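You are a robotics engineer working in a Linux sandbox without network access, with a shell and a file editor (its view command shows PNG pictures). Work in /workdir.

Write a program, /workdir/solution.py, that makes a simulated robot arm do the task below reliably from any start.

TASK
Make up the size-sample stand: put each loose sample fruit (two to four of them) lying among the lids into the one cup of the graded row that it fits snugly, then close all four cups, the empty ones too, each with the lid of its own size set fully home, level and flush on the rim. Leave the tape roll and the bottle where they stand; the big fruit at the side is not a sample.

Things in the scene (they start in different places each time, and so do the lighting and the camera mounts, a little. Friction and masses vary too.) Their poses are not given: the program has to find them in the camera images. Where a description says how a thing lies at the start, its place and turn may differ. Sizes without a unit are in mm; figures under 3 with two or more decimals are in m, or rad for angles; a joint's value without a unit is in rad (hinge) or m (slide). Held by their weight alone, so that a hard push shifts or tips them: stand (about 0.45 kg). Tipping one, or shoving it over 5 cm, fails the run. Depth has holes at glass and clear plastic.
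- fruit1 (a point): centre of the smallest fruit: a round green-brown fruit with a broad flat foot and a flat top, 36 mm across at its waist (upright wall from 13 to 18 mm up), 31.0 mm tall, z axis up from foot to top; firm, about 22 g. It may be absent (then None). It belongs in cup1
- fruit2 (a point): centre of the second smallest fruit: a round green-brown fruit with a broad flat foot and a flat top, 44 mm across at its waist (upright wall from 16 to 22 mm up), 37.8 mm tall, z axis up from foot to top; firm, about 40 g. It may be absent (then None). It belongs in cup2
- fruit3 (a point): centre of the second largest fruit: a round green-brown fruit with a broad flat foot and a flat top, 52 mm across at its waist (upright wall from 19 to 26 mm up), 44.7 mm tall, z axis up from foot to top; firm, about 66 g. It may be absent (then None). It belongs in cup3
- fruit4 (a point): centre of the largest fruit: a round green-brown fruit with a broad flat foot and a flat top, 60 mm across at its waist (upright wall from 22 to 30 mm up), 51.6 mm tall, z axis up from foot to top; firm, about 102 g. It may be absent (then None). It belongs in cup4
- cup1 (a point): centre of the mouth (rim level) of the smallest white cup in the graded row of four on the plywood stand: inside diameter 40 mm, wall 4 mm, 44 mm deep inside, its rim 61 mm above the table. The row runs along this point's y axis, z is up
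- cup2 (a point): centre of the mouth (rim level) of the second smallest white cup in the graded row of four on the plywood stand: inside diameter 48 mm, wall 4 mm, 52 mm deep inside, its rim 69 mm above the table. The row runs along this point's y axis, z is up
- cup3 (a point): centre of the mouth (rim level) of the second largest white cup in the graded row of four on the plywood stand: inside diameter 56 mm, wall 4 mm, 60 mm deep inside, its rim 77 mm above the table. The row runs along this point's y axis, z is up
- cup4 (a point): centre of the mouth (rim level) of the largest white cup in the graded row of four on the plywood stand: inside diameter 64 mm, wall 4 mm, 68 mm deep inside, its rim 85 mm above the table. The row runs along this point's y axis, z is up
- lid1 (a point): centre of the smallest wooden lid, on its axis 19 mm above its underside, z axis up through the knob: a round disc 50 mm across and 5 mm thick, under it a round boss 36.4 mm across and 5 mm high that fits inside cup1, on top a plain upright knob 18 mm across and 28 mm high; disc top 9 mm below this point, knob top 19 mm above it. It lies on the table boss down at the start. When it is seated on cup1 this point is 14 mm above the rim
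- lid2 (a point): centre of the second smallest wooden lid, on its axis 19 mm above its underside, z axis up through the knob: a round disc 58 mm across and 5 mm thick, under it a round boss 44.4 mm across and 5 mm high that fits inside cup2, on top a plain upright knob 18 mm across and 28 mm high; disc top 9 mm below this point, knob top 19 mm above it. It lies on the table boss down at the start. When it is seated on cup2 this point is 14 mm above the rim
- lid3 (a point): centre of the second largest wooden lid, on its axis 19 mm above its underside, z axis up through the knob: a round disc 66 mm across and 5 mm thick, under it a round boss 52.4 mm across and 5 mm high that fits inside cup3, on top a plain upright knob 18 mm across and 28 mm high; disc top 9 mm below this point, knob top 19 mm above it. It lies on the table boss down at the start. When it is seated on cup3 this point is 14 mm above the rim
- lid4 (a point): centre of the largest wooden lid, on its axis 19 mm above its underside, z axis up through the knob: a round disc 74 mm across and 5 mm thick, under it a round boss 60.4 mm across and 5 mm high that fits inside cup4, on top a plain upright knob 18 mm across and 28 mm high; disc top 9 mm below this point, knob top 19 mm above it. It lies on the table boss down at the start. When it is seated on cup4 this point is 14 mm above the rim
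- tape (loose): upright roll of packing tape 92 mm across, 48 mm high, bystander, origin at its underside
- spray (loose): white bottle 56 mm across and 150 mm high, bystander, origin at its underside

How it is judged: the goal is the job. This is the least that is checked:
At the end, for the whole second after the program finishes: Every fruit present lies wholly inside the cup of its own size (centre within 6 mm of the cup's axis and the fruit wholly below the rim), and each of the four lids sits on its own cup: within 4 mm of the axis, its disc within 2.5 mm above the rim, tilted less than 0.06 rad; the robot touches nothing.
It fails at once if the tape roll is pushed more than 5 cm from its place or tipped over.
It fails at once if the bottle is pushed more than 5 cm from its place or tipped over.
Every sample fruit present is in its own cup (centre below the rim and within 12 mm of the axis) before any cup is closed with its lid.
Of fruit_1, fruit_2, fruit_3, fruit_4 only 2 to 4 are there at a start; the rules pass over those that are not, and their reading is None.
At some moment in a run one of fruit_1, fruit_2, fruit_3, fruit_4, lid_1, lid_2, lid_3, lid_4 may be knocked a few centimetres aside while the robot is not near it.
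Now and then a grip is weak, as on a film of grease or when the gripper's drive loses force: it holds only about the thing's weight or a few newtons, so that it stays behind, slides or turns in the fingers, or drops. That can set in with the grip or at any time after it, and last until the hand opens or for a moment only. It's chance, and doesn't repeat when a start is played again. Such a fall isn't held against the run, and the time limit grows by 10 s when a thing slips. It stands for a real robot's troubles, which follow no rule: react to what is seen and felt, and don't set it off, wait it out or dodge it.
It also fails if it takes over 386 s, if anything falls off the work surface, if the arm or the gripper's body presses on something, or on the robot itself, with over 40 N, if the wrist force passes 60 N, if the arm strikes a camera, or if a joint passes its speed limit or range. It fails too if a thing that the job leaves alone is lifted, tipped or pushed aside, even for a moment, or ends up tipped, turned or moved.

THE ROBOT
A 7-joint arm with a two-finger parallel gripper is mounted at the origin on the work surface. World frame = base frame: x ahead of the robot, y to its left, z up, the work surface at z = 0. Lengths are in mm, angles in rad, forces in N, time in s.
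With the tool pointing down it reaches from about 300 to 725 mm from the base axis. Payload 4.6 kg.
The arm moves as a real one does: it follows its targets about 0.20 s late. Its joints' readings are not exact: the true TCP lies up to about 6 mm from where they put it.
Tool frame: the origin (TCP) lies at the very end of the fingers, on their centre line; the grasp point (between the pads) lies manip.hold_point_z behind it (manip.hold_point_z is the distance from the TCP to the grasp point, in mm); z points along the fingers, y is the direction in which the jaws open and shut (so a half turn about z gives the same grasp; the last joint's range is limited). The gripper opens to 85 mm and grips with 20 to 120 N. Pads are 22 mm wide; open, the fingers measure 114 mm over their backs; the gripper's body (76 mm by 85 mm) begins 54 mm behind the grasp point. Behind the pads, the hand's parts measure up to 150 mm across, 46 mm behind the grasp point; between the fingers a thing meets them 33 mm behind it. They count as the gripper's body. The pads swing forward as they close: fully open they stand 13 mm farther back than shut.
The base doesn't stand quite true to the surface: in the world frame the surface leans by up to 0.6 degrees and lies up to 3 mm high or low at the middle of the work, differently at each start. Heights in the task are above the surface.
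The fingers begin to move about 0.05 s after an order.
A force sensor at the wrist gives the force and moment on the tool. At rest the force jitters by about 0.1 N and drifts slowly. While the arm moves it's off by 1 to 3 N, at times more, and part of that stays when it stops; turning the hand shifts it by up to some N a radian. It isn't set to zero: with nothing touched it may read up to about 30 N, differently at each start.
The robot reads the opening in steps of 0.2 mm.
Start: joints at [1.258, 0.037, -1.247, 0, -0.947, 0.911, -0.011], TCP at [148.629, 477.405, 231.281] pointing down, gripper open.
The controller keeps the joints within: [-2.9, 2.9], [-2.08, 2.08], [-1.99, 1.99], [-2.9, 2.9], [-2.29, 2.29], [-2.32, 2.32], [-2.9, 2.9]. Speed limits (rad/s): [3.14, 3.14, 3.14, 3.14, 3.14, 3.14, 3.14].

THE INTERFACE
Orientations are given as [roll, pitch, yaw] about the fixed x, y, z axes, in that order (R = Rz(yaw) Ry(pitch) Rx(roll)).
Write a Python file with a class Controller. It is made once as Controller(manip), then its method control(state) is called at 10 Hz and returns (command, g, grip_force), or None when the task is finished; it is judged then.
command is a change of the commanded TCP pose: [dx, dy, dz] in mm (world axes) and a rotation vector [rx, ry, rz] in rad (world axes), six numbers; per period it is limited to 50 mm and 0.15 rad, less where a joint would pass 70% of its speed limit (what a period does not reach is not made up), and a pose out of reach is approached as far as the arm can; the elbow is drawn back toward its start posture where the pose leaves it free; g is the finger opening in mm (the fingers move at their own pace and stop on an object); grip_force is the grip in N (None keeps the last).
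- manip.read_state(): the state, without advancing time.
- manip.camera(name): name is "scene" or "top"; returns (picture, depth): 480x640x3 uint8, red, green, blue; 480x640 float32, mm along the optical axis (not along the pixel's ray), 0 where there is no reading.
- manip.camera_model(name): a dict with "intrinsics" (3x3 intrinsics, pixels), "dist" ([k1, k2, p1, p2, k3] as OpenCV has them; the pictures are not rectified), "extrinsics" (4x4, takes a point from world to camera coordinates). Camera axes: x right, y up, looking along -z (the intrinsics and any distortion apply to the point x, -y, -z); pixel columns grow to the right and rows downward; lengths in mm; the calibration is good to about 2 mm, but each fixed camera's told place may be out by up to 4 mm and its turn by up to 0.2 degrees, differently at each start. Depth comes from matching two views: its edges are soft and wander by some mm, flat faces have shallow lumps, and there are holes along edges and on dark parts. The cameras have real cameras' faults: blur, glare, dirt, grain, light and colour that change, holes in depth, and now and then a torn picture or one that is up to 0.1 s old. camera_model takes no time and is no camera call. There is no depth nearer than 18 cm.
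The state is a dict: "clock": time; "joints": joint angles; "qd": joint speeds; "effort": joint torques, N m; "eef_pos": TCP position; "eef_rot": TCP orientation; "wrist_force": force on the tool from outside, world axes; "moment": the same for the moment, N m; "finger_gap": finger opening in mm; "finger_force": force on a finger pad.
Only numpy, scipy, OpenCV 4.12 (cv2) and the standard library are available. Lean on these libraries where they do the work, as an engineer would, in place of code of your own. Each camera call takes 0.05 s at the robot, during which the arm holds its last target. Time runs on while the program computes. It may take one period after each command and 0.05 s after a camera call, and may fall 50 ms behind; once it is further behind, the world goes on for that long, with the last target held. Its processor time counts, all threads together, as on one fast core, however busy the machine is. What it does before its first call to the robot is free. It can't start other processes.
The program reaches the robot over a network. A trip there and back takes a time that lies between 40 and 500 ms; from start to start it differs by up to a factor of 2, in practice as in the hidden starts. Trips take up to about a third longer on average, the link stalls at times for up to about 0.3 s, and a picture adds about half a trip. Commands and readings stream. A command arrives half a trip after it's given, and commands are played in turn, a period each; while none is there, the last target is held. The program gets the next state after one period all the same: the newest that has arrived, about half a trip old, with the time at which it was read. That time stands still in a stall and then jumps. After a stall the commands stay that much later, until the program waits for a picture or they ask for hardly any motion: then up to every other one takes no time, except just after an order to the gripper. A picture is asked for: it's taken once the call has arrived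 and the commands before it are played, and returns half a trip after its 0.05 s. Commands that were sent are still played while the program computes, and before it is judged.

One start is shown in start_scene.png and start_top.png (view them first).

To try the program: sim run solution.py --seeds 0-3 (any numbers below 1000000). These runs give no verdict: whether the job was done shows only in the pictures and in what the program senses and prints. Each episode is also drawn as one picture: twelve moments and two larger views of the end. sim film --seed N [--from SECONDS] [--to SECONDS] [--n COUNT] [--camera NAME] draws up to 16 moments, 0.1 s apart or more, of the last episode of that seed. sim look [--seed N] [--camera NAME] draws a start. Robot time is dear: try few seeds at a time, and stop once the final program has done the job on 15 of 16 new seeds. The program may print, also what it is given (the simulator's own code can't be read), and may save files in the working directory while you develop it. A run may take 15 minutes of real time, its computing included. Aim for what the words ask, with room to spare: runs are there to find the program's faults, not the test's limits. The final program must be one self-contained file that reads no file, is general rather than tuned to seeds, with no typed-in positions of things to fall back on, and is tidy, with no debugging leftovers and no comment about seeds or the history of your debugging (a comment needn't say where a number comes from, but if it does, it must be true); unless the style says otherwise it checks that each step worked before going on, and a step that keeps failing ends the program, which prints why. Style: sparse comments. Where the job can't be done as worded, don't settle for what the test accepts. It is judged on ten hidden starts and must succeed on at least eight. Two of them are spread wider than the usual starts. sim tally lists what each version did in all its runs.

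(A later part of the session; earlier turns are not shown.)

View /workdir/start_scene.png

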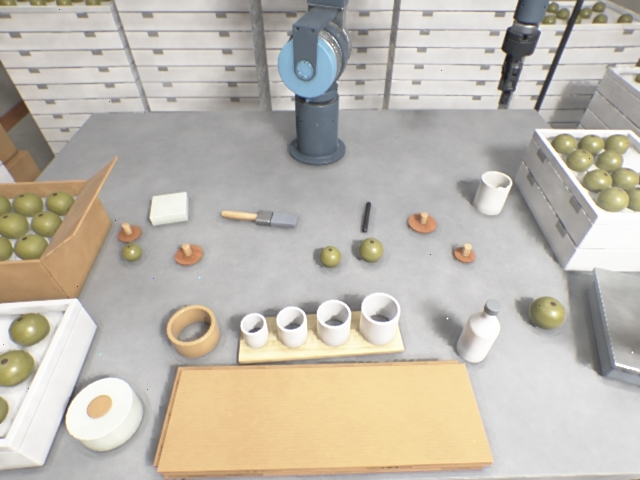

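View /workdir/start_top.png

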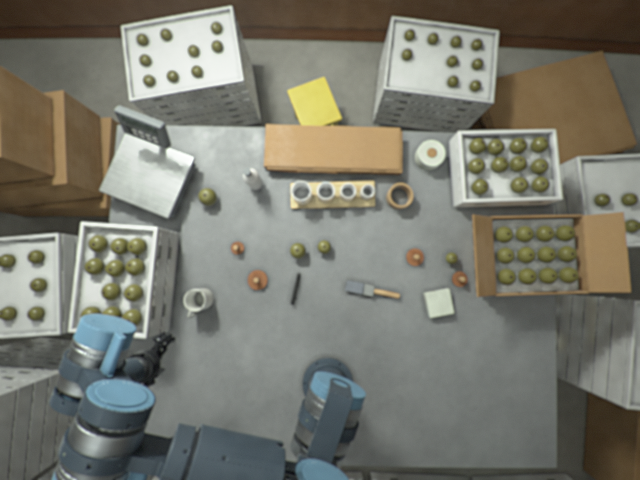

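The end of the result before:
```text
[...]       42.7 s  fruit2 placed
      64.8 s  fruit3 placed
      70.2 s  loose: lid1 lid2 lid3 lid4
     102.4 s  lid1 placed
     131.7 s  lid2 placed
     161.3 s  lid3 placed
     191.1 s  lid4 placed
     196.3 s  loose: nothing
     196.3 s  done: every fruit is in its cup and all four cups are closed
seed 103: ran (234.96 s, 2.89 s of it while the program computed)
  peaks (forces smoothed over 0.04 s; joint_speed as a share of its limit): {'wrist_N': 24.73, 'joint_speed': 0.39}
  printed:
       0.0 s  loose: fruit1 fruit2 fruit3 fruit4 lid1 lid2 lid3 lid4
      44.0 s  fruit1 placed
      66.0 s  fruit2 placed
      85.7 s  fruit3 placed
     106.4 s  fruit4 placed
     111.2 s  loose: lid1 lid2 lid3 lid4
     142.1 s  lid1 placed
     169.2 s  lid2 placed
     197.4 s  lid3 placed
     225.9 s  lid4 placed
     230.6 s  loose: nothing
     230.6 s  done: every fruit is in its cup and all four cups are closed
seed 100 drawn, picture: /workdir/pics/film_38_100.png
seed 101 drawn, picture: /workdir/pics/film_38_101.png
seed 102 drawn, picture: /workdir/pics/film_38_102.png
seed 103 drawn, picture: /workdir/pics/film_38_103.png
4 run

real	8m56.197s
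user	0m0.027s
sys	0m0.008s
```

```bash
cd /workdir; cat > ends.py <<'E'
import cv2,numpy as np,sys,glob
o=[]
for s in sys.argv[1:]:
    f=sorted(glob.glob(f'pics/film_*_{s}.png'),key=lambda p:int(p.split('_')[1]))[-1];a=cv2.imread(f)
    st=cv2.resize(a[55:185,:300],(600,260),interpolation=2);en=a[785:1045,600:]
    z=cv2.resize(a[885:1015,770:1070],(600,260),interpolation=2);o.append(np.hstack([st,en,z]))
cv2.imwrite('m.png',np.vstack(o))
E
python3 ends.py 100 101 102 103
```

View /workdir/m.png

```bash
cd /workdir; sim run solution.py --seeds 104-107 | grep -v placed
```

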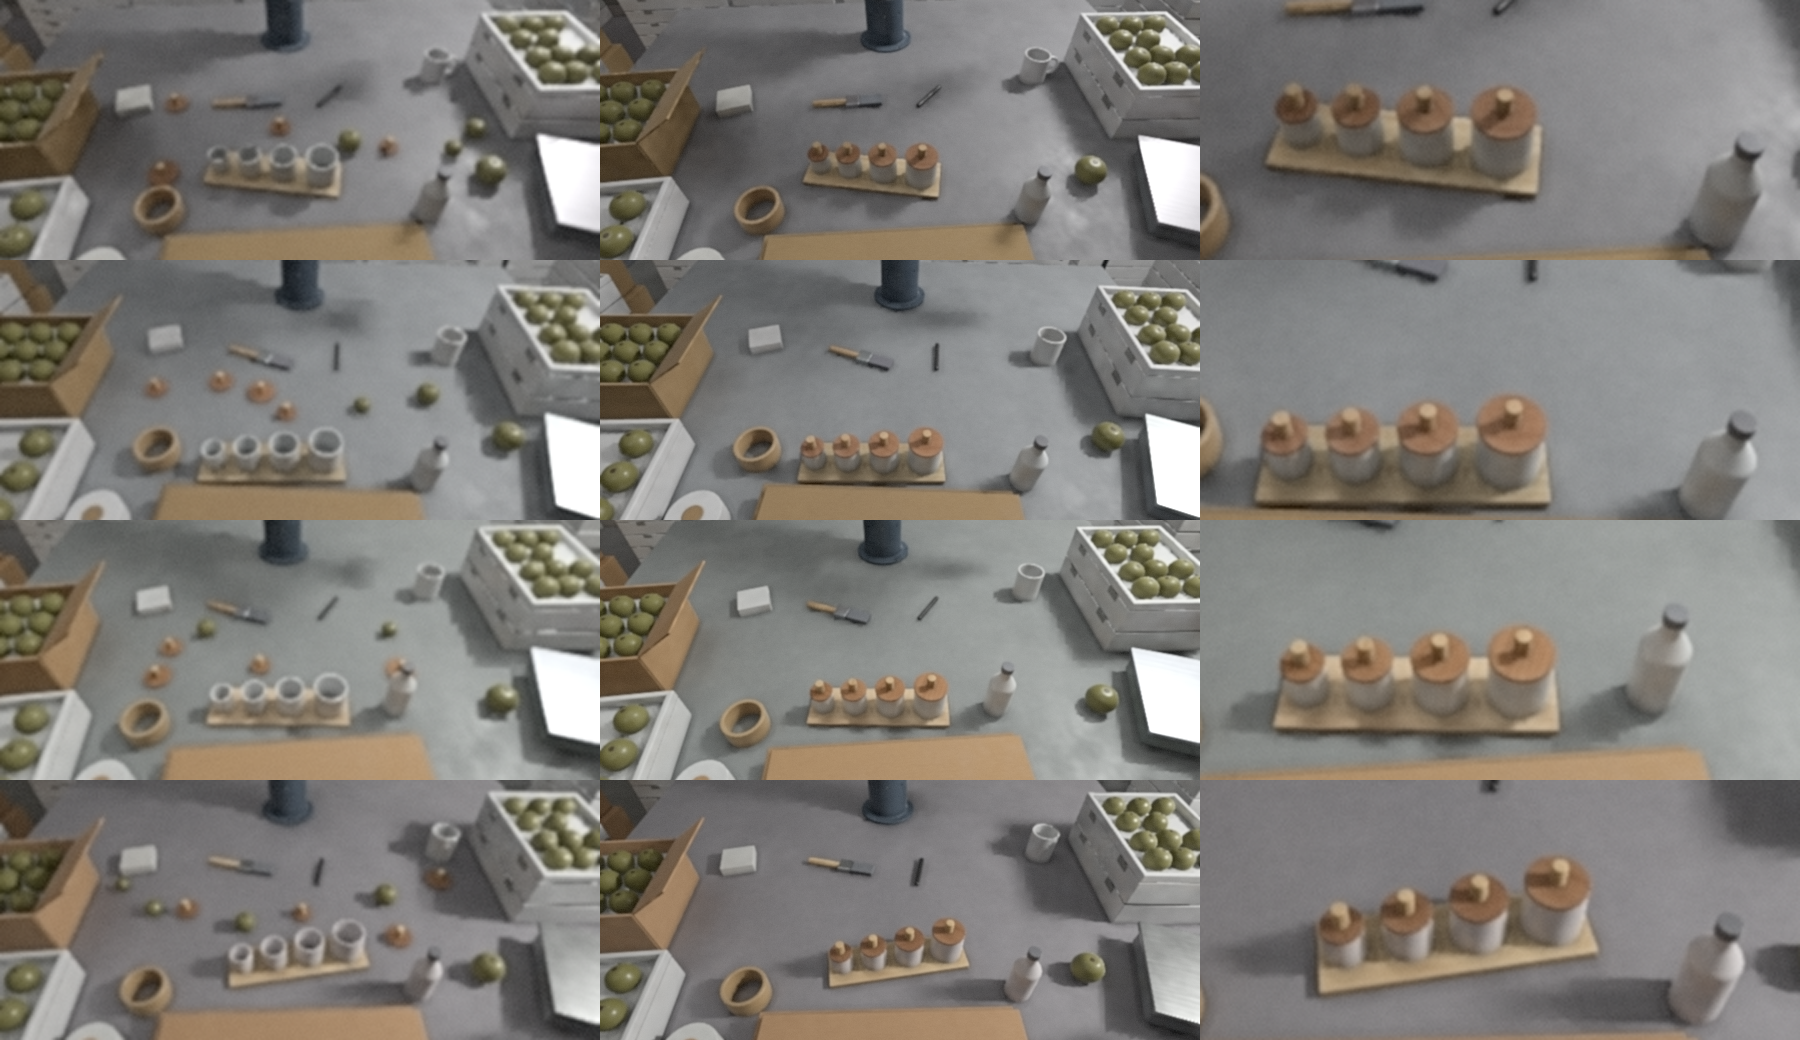

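```text
seed 104: ran (204.32 s, 2.23 s of it while the program computed)
  peaks (forces smoothed over 0.04 s; joint_speed as a share of its limit): {'wrist_N': 27.48, 'joint_speed': 0.26}
  printed:
       0.0 s  loose: fruit3 fruit4 lid1 lid2 lid3 lid4
      69.3 s  loose: lid1 lid2 lid3 lid4
     199.6 s  loose: nothing
     199.6 s  done: every fruit is in its cup and all four cups are closed
seed 105: ran (233.32 s, 3.41 s of it while the program computed)
  peaks (forces smoothed over 0.04 s; joint_speed as a share of its limit): {'wrist_N': 25.69, 'joint_speed': 0.4}
  printed:
       0.0 s  loose: fruit3 fruit4 lid1 lid2 lid3 lid4
      50.6 s  fruit4: the grip is weak
      55.3 s  loose: fruit4 lid1 lid2 lid3 lid4
      87.3 s  loose: lid1 lid2 lid3 lid4
     129.8 s  lid2: the grip is weak
     132.6 s  loose: lid2 lid3 lid4
     158.6 s  lid3 stands on the rim; shifting it
     228.9 s  loose: nothing
     228.9 s  done: every fruit is in its cup and all four cups are closed
seed 106: ran (215.02 s, 3.24 s of it while the program computed)
  peaks (forces smoothed over 0.04 s; joint_speed as a share of its limit): {'wrist_N': 20.94, 'joint_speed': 0.3}
  printed:
       0.0 s  loose: fruit2 fruit3 lid1 lid2 lid3 lid4
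      51.4 s  fruit3 has moved
      59.8 s  fruit3: the grip is weak
      62.9 s  loose: fruit3 lid1 lid2 lid3 lid4
      91.3 s  loose: lid1 lid2 lid3 lid4
     210.7 s  loose: nothing
     210.7 s  done: every fruit is in its cup and all four cups are closed
seed 107: ran (250.51 s, 3.38 s of it while the program computed)
  peaks (forces smoothed over 0.04 s; joint_speed as a share of its limit): {'wrist_N': 22.68, 'joint_speed': 0.36}
  printed:
       0.0 s  loose: fruit1 fruit2 fruit4 lid1 lid2 lid3 lid4
      68.0 s  fruit4 has moved
      96.6 s  loose: lid1 lid2 lid3 lid4
     111.0 s  lid1: the grip is weak
     115.7 s  loose: lid1 lid2 lid3 lid4
     245.4 s  loose: nothing
     245.4 s  done: every fruit is in its cup and all four cups are closed
seed 104 drawn, picture: /workdir/pics/film_42_104.png
seed 105 drawn, picture: /workdir/pics/film_42_105.png
seed 106 drawn, picture: /workdir/pics/film_42_106.png
seed 107 drawn, picture: /workdir/pics/film_42_107.png
4 run
```

```bash
cd /workdir; sim run solution.py --seeds 108-111 | grep -v placed; python3 ends.py 104 105 106 107 108 109 110 111; python3 -c "
import cv2;a=cv2.imread('m.png');cv2.imwrite('m.png',cv2.resize(a,None,fx=.8,fy=.8,interpolation=3))"
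```

View /workdir/m.png

```text
seed 108: ran (258.97 s, 3.7 s of it while the program computed)
  peaks (forces smoothed over 0.04 s; joint_speed as a share of its limit): {'wrist_N': 24.36, 'joint_speed': 0.37}
  printed:
       0.0 s  loose: fruit1 fruit2 fruit3 lid1 lid2 lid3 lid4
      30.4 s  fruit1: the grip is weak
      33.2 s  loose: fruit1 fruit2 fruit3 lid1 lid2 lid3 lid4
     107.8 s  loose: lid1 lid2 lid3 lid4
     147.6 s  lid2: the grip is weak
     150.6 s  loose: lid2 lid3 lid4
     177.7 s  lid3 stands on the rim; shifting it
     243.0 s  lid2 stands on the rim; shifting it
     254.7 s  loose: nothing
     254.7 s  done: every fruit is in its cup and all four cups are closed
seed 109: ran (181.42 s, 2.36 s of it while the program computed)
  peaks (forces smoothed over 0.04 s; joint_speed as a share of its limit): {'wrist_N': 23.86, 'joint_speed': 0.27}
  printed:
       0.0 s  loose: fruit1 fruit3 lid1 lid2 lid3 lid4
      63.6 s  loose: lid1 lid2 lid3 lid4
     177.4 s  loose: nothing
     177.4 s  done: every fruit is in its cup and all four cups are closed
seed 110: ran (274.12 s, 3.95 s of it while the program computed)
  peaks (forces smoothed over 0.04 s; joint_speed as a share of its limit): {'wrist_N': 27.78, 'joint_speed': 0.42}
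  printed:
       0.0 s  loose: fruit1 fruit3 fruit4 lid1 lid2 lid3 lid4
     100.0 s  loose: lid1 lid2 lid3 lid4
     144.7 s  lid2: the grip is weak
     148.1 s  loose: lid2 lid3 lid4
     162.0 s  lid3: the grip is weak
     165.6 s  loose: lid2 lid3 lid4
     268.7 s  loose: nothing
     268.7 s  done: every fruit is in its cup and all four cups are closed
seed 111: ran (265.05 s, 4.76 s of it while the program computed)
  peaks (forces smoothed over 0.04 s; joint_speed as a share of its limit): {'wrist_N': 21.9, 'joint_speed': 0.57}
  printed:
       0.0 s  loose: fruit1 fruit3 lid1 lid2 lid3 lid4
      23.5 s  fruit1 has moved
      32.5 s  fruit1: the grip is weak
      35.9 s  loose: fruit1 fruit3 lid1 lid2 lid3 lid4
      77.7 s  fruit1: the grip is weak
      81.1 s  loose: fruit1 lid1 lid2 lid3 lid4
     111.9 s  loose: lid1 lid2 lid3 lid4
     124.4 s  lid1: the grip is weak
     128.0 s  loose: lid1 lid2 lid3 lid4
     247.1 s  lid1 stands on the rim; shifting it
     260.3 s  loose: nothing
     260.3 s  done: every fruit is in its cup and all four cups are closed
seed 108 drawn, picture: /workdir/pics/film_46_108.png
seed 109 drawn, picture: /workdir/pics/film_46_109.png
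seed 110 drawn, picture: /workdir/pics/film_46_110.png
seed 111 drawn, picture: /workdir/pics/film_46_111.png
4 run
```

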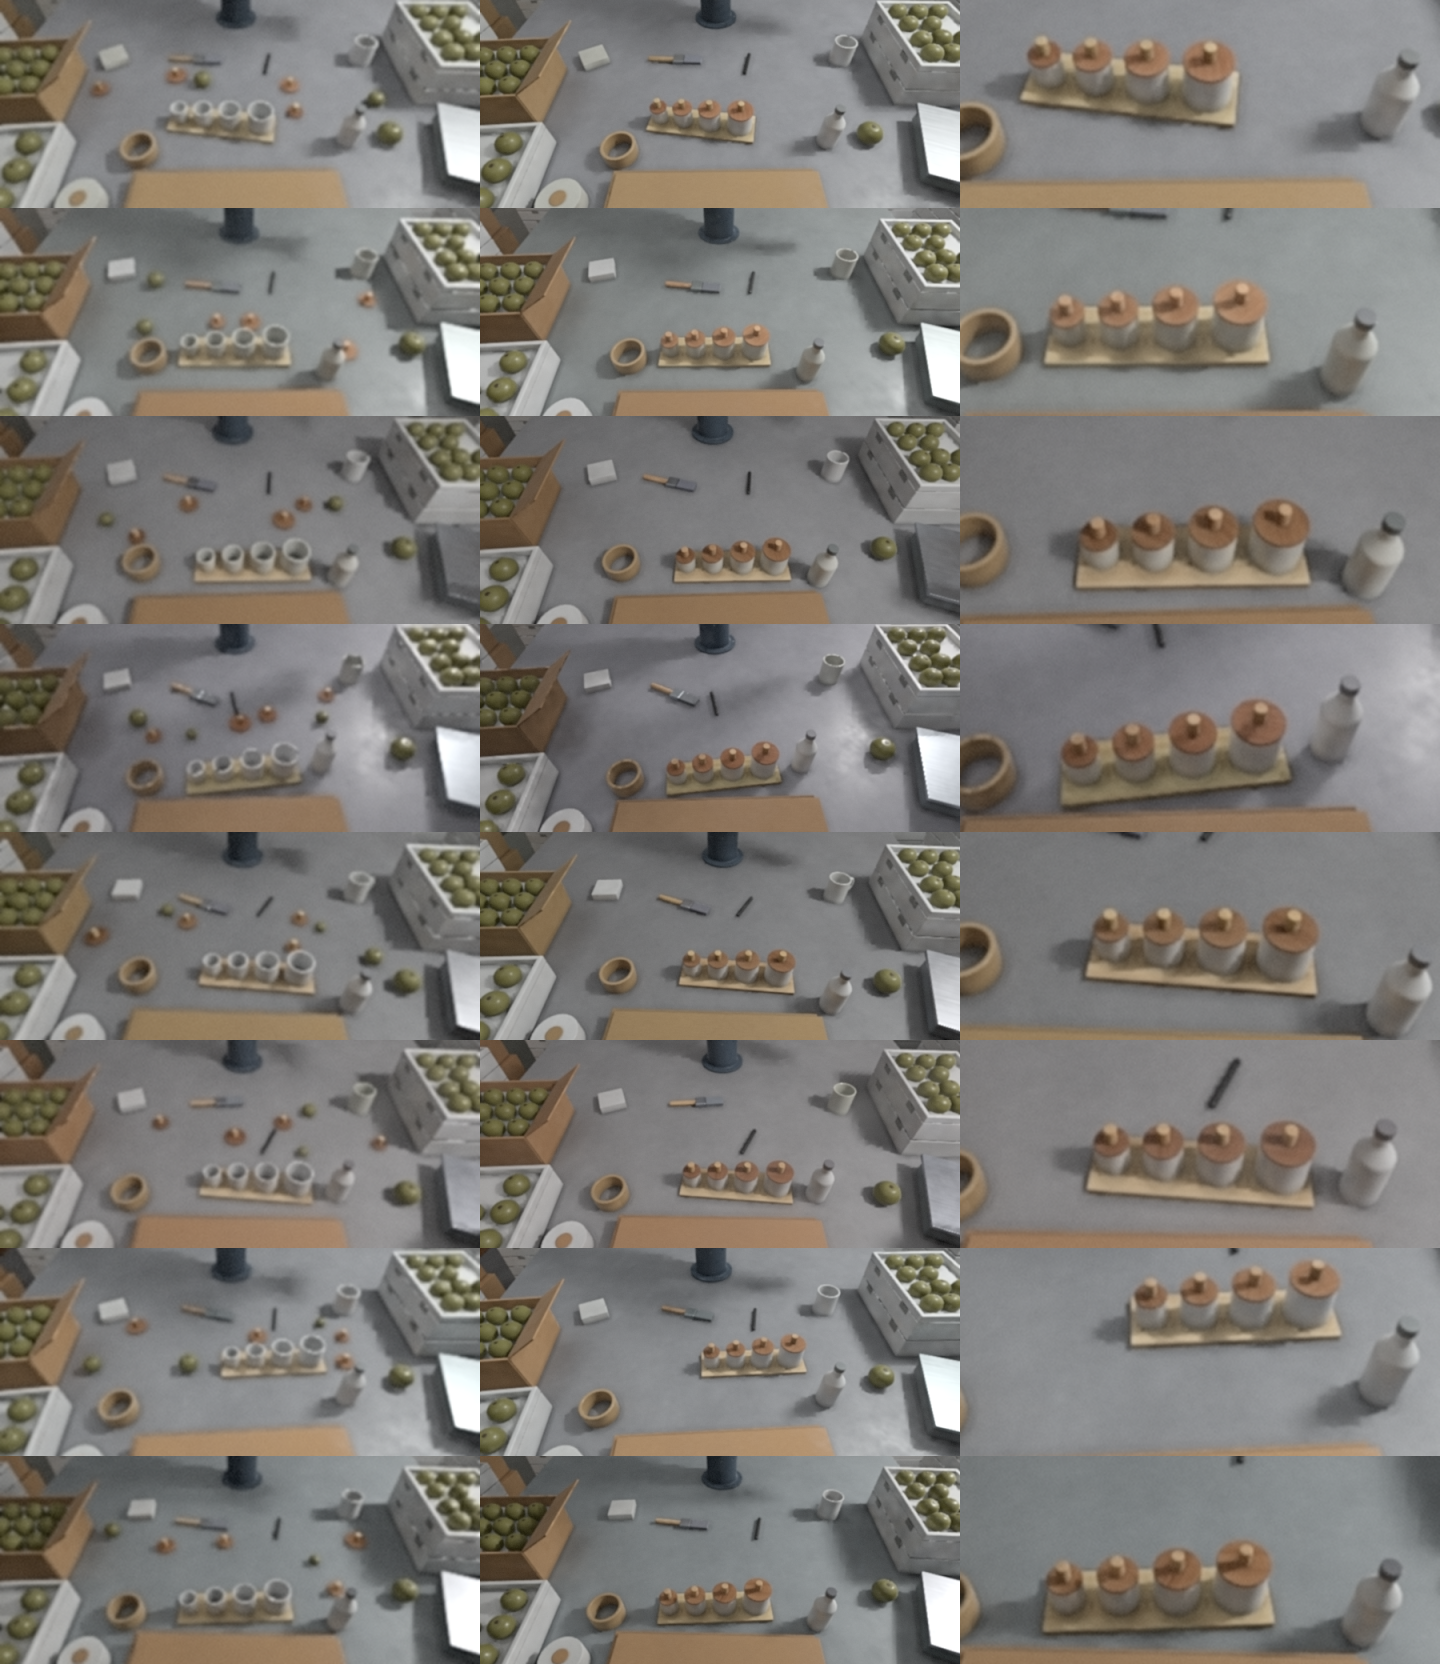

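```bash
cd /workdir; sim run solution.py --seeds 112-115 | grep -v placed; python3 ends.py 112 113 114 115; sim look --seed 107; python3 -c "
import cv2,numpy as np
a=cv2.imread('pics/look_107.png');b=cv2.resize(cv2.imread('pics/film_42_107.png')[675:,600:],(640,480))
m=cv2.imread('m.png');cv2.imwrite('m.png',np.vstack([m,np.hstack([cv2.resize(x[130:260,330:560],(900,500),interpolation=2) for x in (a,b)])]))"; sim tally | tail -8
```

View /workdir/m.png

```text
seed 112: ran (320.57 s, 4.97 s of it while the program computed)
  peaks (forces smoothed over 0.04 s; joint_speed as a share of its limit): {'wrist_N': 47.32, 'joint_speed': 0.42}
  printed:
       0.0 s  loose: fruit1 fruit2 fruit3 fruit4 lid1 lid2 lid3 lid4
      50.1 s  fruit2 has moved
     128.1 s  loose: lid1 lid2 lid3 lid4
     142.5 s  lid1: the grip is weak
     146.2 s  loose: lid1 lid2 lid3 lid4
     163.4 s  lid2: the grip is weak
     169.1 s  loose: lid1 lid2 lid3 lid4
     199.6 s  lid3 stands on the rim; shifting it
     314.8 s  loose: nothing
     314.8 s  done: every fruit is in its cup and all four cups are closed
seed 113: ran (246.69 s, 2.64 s of it while the program computed)
  peaks (forces smoothed over 0.04 s; joint_speed as a share of its limit): {'wrist_N': 23.07, 'joint_speed': 0.3}
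  printed:
       0.0 s  loose: fruit1 fruit3 fruit4 lid1 lid2 lid3 lid4
     101.4 s  loose: lid1 lid2 lid3 lid4
     240.9 s  loose: nothing
     240.9 s  done: every fruit is in its cup and all four cups are closed
seed 114: ran (259.92 s, 4.4 s of it while the program computed)
  peaks (forces smoothed over 0.04 s; joint_speed as a share of its limit): {'wrist_N': 25.5, 'joint_speed': 0.33}
  printed:
       0.0 s  loose: fruit1 fruit2 fruit3 fruit4 lid1 lid2 lid3 lid4
      51.7 s  fruit2 has moved
     124.6 s  loose: lid1 lid2 lid3 lid4
     255.2 s  loose: nothing
     255.2 s  done: every fruit is in its cup and all four cups are closed
seed 115: ran (293.41 s, 3.28 s of it while the program computed)
  peaks (forces smoothed over 0.04 s; joint_speed as a share of its limit): {'wrist_N': 26.2, 'joint_speed': 0.38}
  printed:
       0.0 s  loose: fruit1 fruit2 fruit3 fruit4 lid1 lid2 lid3 lid4
     114.2 s  loose: lid1 lid2 lid3 lid4
     142.8 s  lid1 stands on the rim; shifting it
     147.0 s  lid1 stands on the rim; shifting it
     150.9 s  lid1 stands on the rim; shifting it
     154.6 s  lid1 stands on the rim; shifting it
     159.3 s  lid1 stands on the rim; shifting it
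     160.7 s  lid1: it does not go in
     164.9 s  loose: lid1 lid2 lid3 lid4
     276.2 s  lid1 stands on the rim; shifting it
     289.1 s  loose: nothing
     289.1 s  done: every fruit is in its cup and all four cups are closed
seed 112 drawn, picture: /workdir/pics/film_50_112.png
seed 113 drawn, picture: /workdir/pics/film_50_113.png
seed 114 drawn, picture: /workdir/pics/film_50_114.png
seed 115 drawn, picture: /workdir/pics/film_50_115.png
4 run
picture: /workdir/pics/look_7.png
version 3, exp.py: 1 runs, on seeds 3; peak wrist force 30 N, highest fall 0 mm, largest shift of a thing to be left alone 0 mm
version 4, dev.py: 1 runs, on seeds 3; peak wrist force 30 N, highest fall 27 mm, largest shift of a thing to be left alone 0 mm
version 5, dev.py: 4 runs, on seeds 1,5-6,9; peak wrist force 30 N, highest fall 39 mm, largest shift of a thing to be left alone 0 mm
version 6, dev.py: 4 runs, on seeds 2,4,7,10; peak wrist force 36 N, highest fall 156 mm, largest shift of a thing to be left alone 0 mm
version 7, dev.py: 4 runs, on seeds 2,4,7,10; peak wrist force 28 N, highest fall 61 mm, largest shift of a thing to be left alone 0 mm
version 8, dev.py: 4 runs, on seeds 2,4,7,11; peak wrist force 25 N, highest fall 23 mm, largest shift of a thing to be left alone 0 mm
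version 9, dev.py: 4 runs, on seeds 2,4,7,11; peak wrist force 31 N, highest fall 23 mm, largest shift of a thing to be left alone 0 mm
version 10, solution.py as it stands: 16 runs, on seeds 100-115; peak wrist force 47 N, highest fall 39 mm, largest shift of a thing to be left alone 0 mm
[ WARN:0@0.007] global loadsave.cpp:275 findDecoder imread_('pics/look_107.png'): can't open/read file: check file path/integrity
Traceback (most recent call last):
  File "<string>", line 4, in <module>
    m=cv2.imread('m.png');cv2.imwrite('m.png',np.vstack([m,np.hstack([cv2.resize(x[130:260,330:560],(900,500),interpolation=2) for x in (a,b)])]))
                                                                                 ~^^^^^^^^^^^^^^^^^
TypeError: 'NoneType' object is not subscriptable
```

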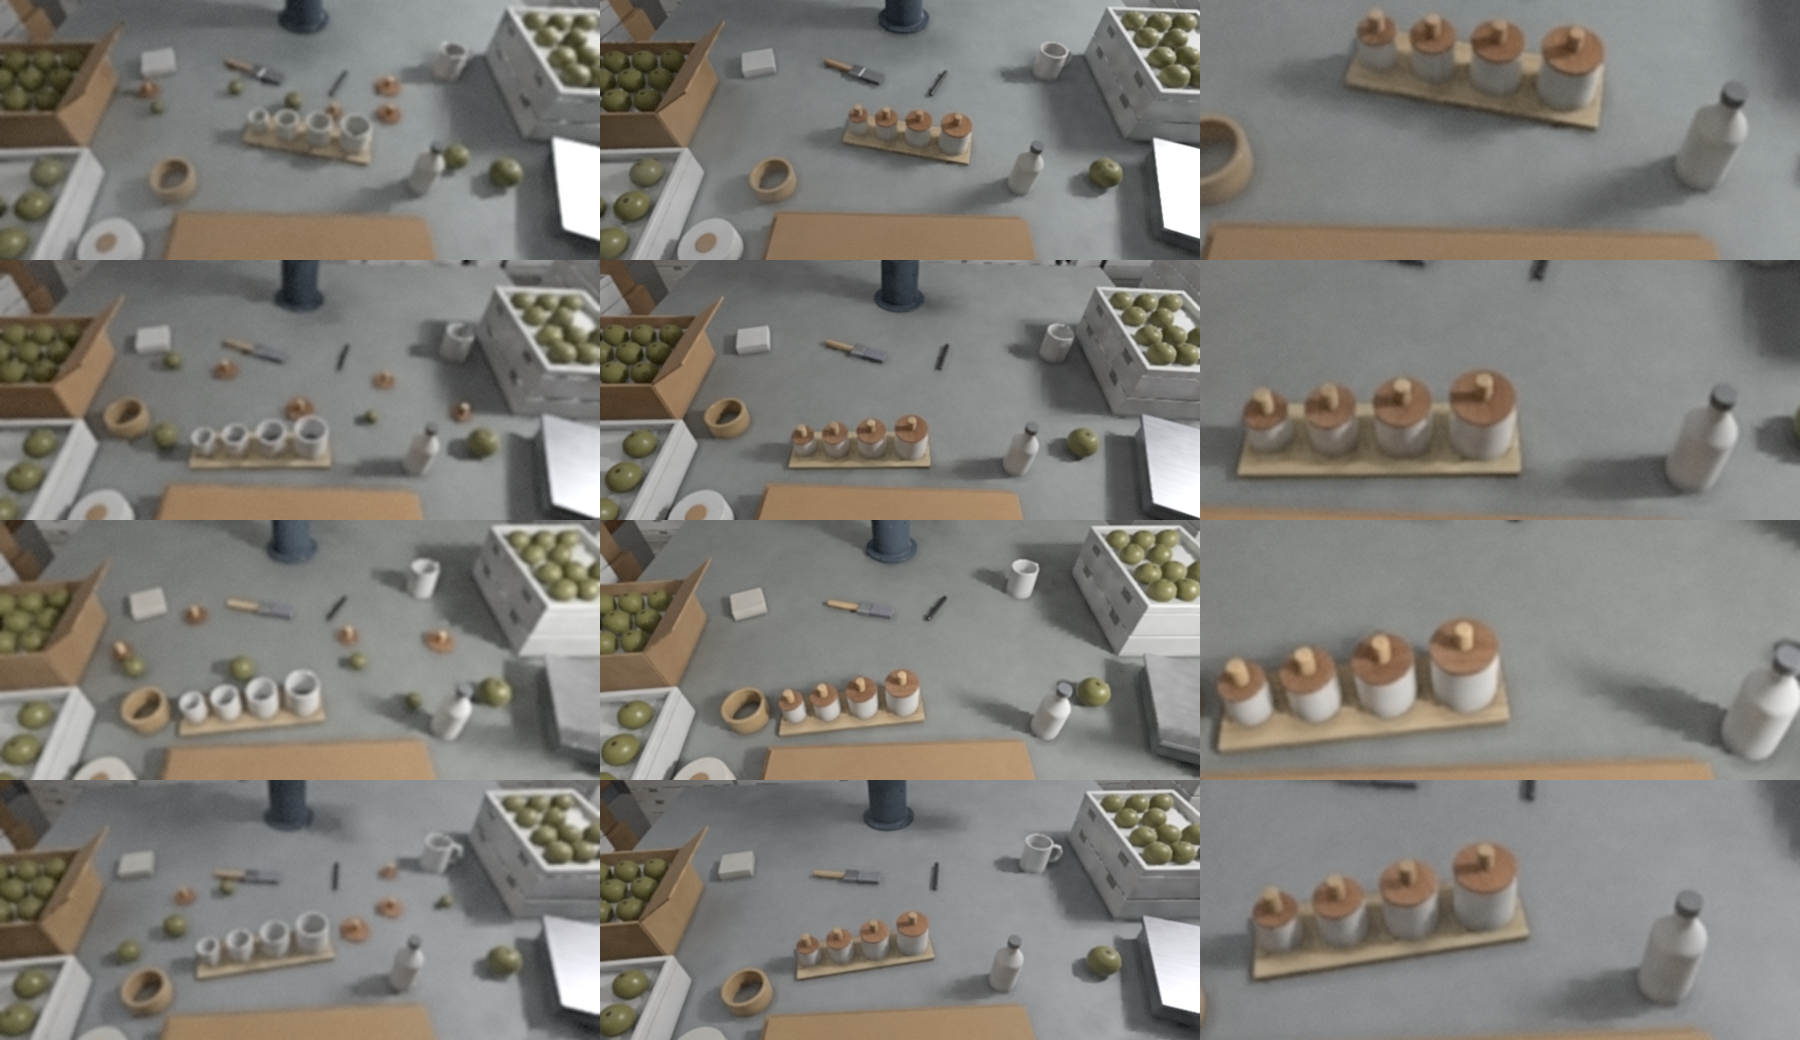

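```bash
cd /workdir; sim film --seed 115 --from 124 --to 162 --n 12; sim film --seed 112 --from 10 --to 175 --n 16; ls -t pics | head -2; cd pics; python3 -c "
import cv2,numpy as np,subprocess
f=subprocess.getoutput('ls -t | head -2').split();a=[cv2.imread(x) for x in f];w=1400
cv2.imwrite('../m.png',np.vstack([cv2.resize(x,(w,x.shape[0]*w//x.shape[1])) for x in a[::-1]]))"; cd ..; grep -n -i -e seed -e debug -e "open(" solution.py; wc -l solution.py
```

View /workdir/m.png

```text
picture: /workdir/pics/part_0_115.png
picture: /workdir/pics/part_1_112.png
part_1_112.png
part_0_115.png
600:    def open(self, opening):
918:        yield from self.arm.open(opening)
1068 solution.py
```

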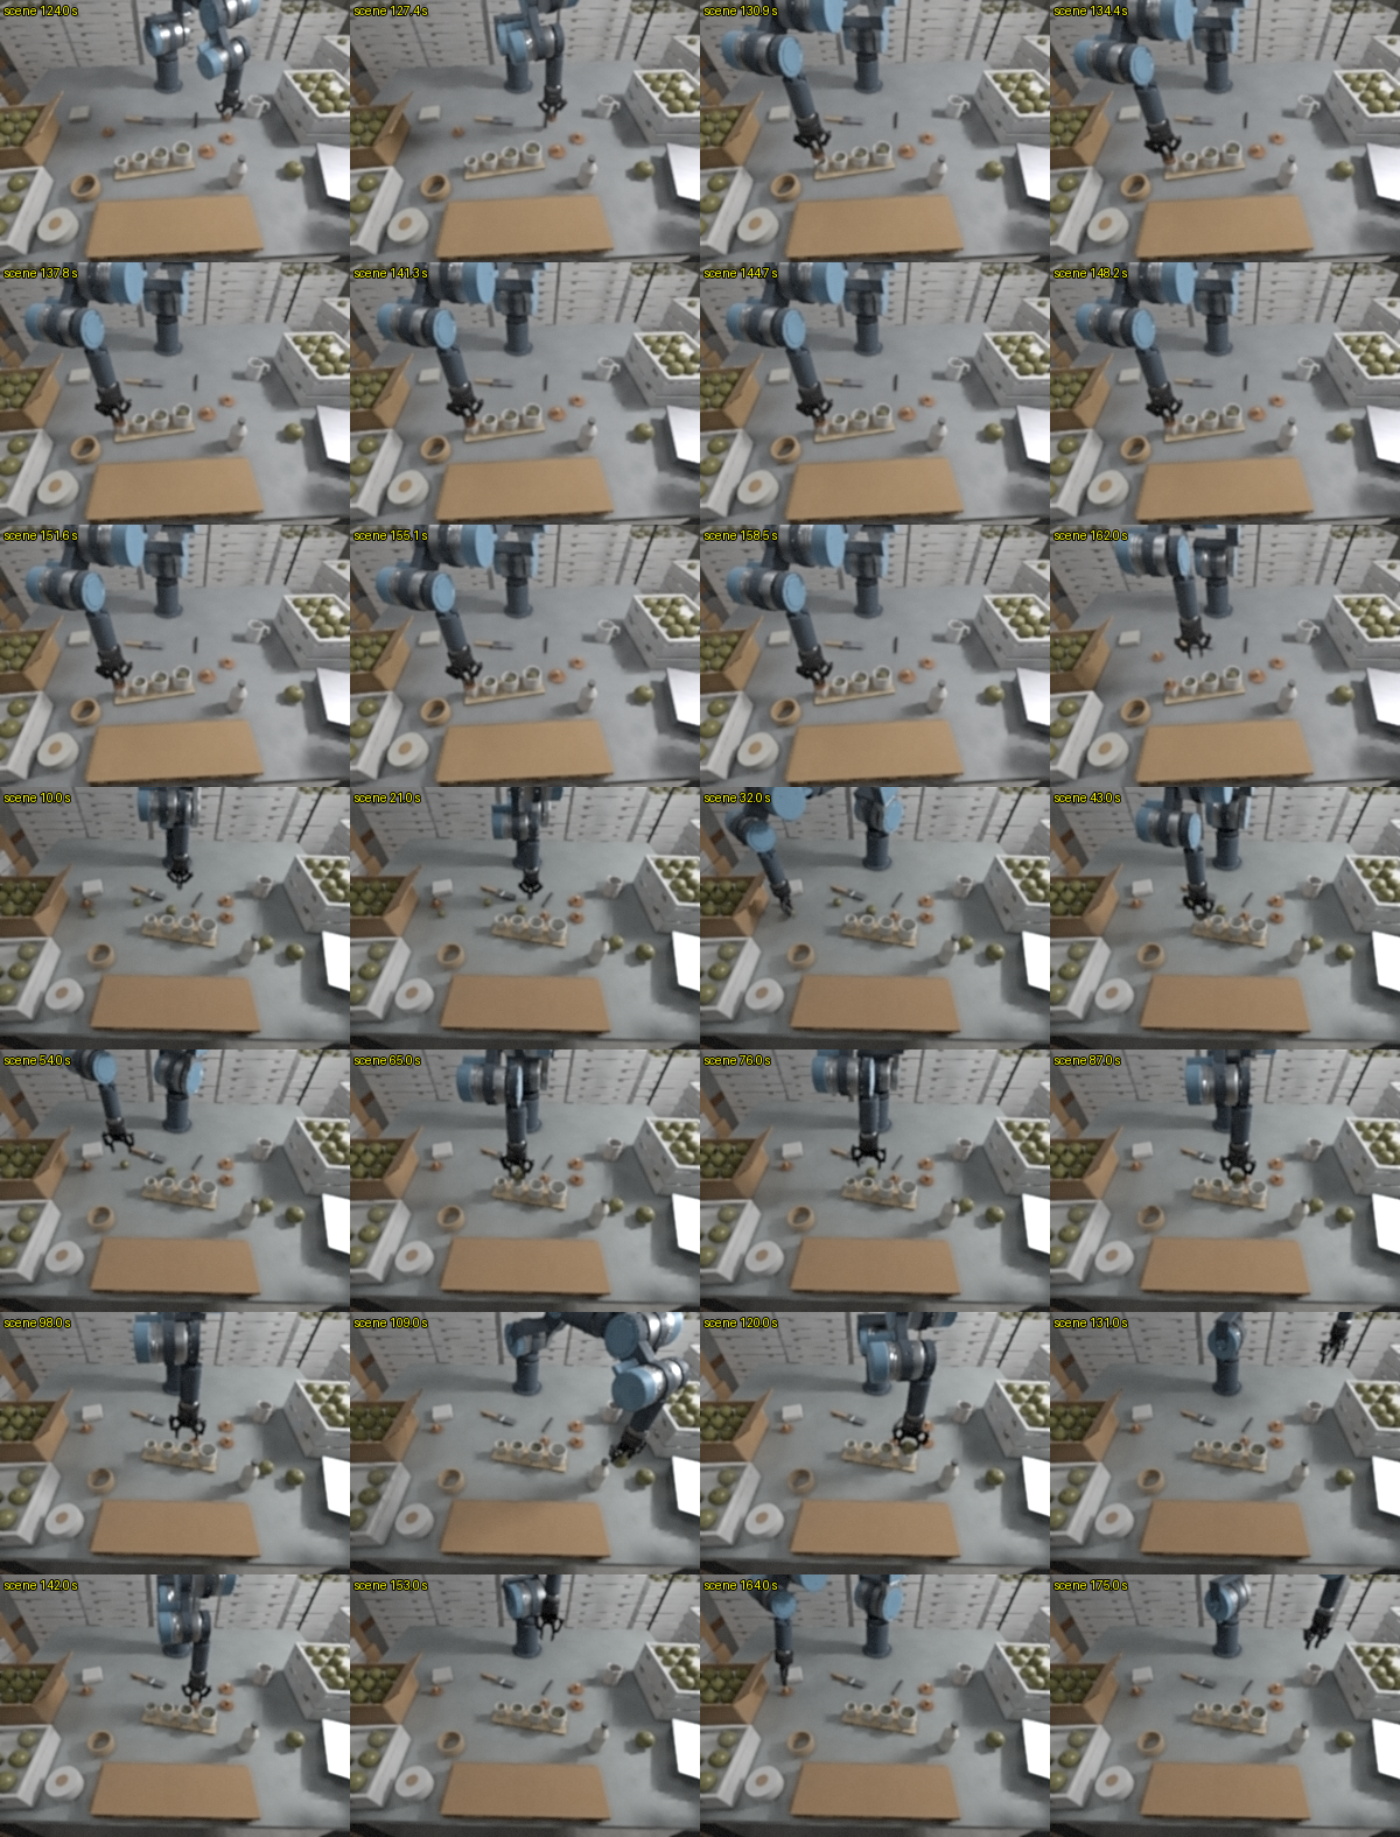

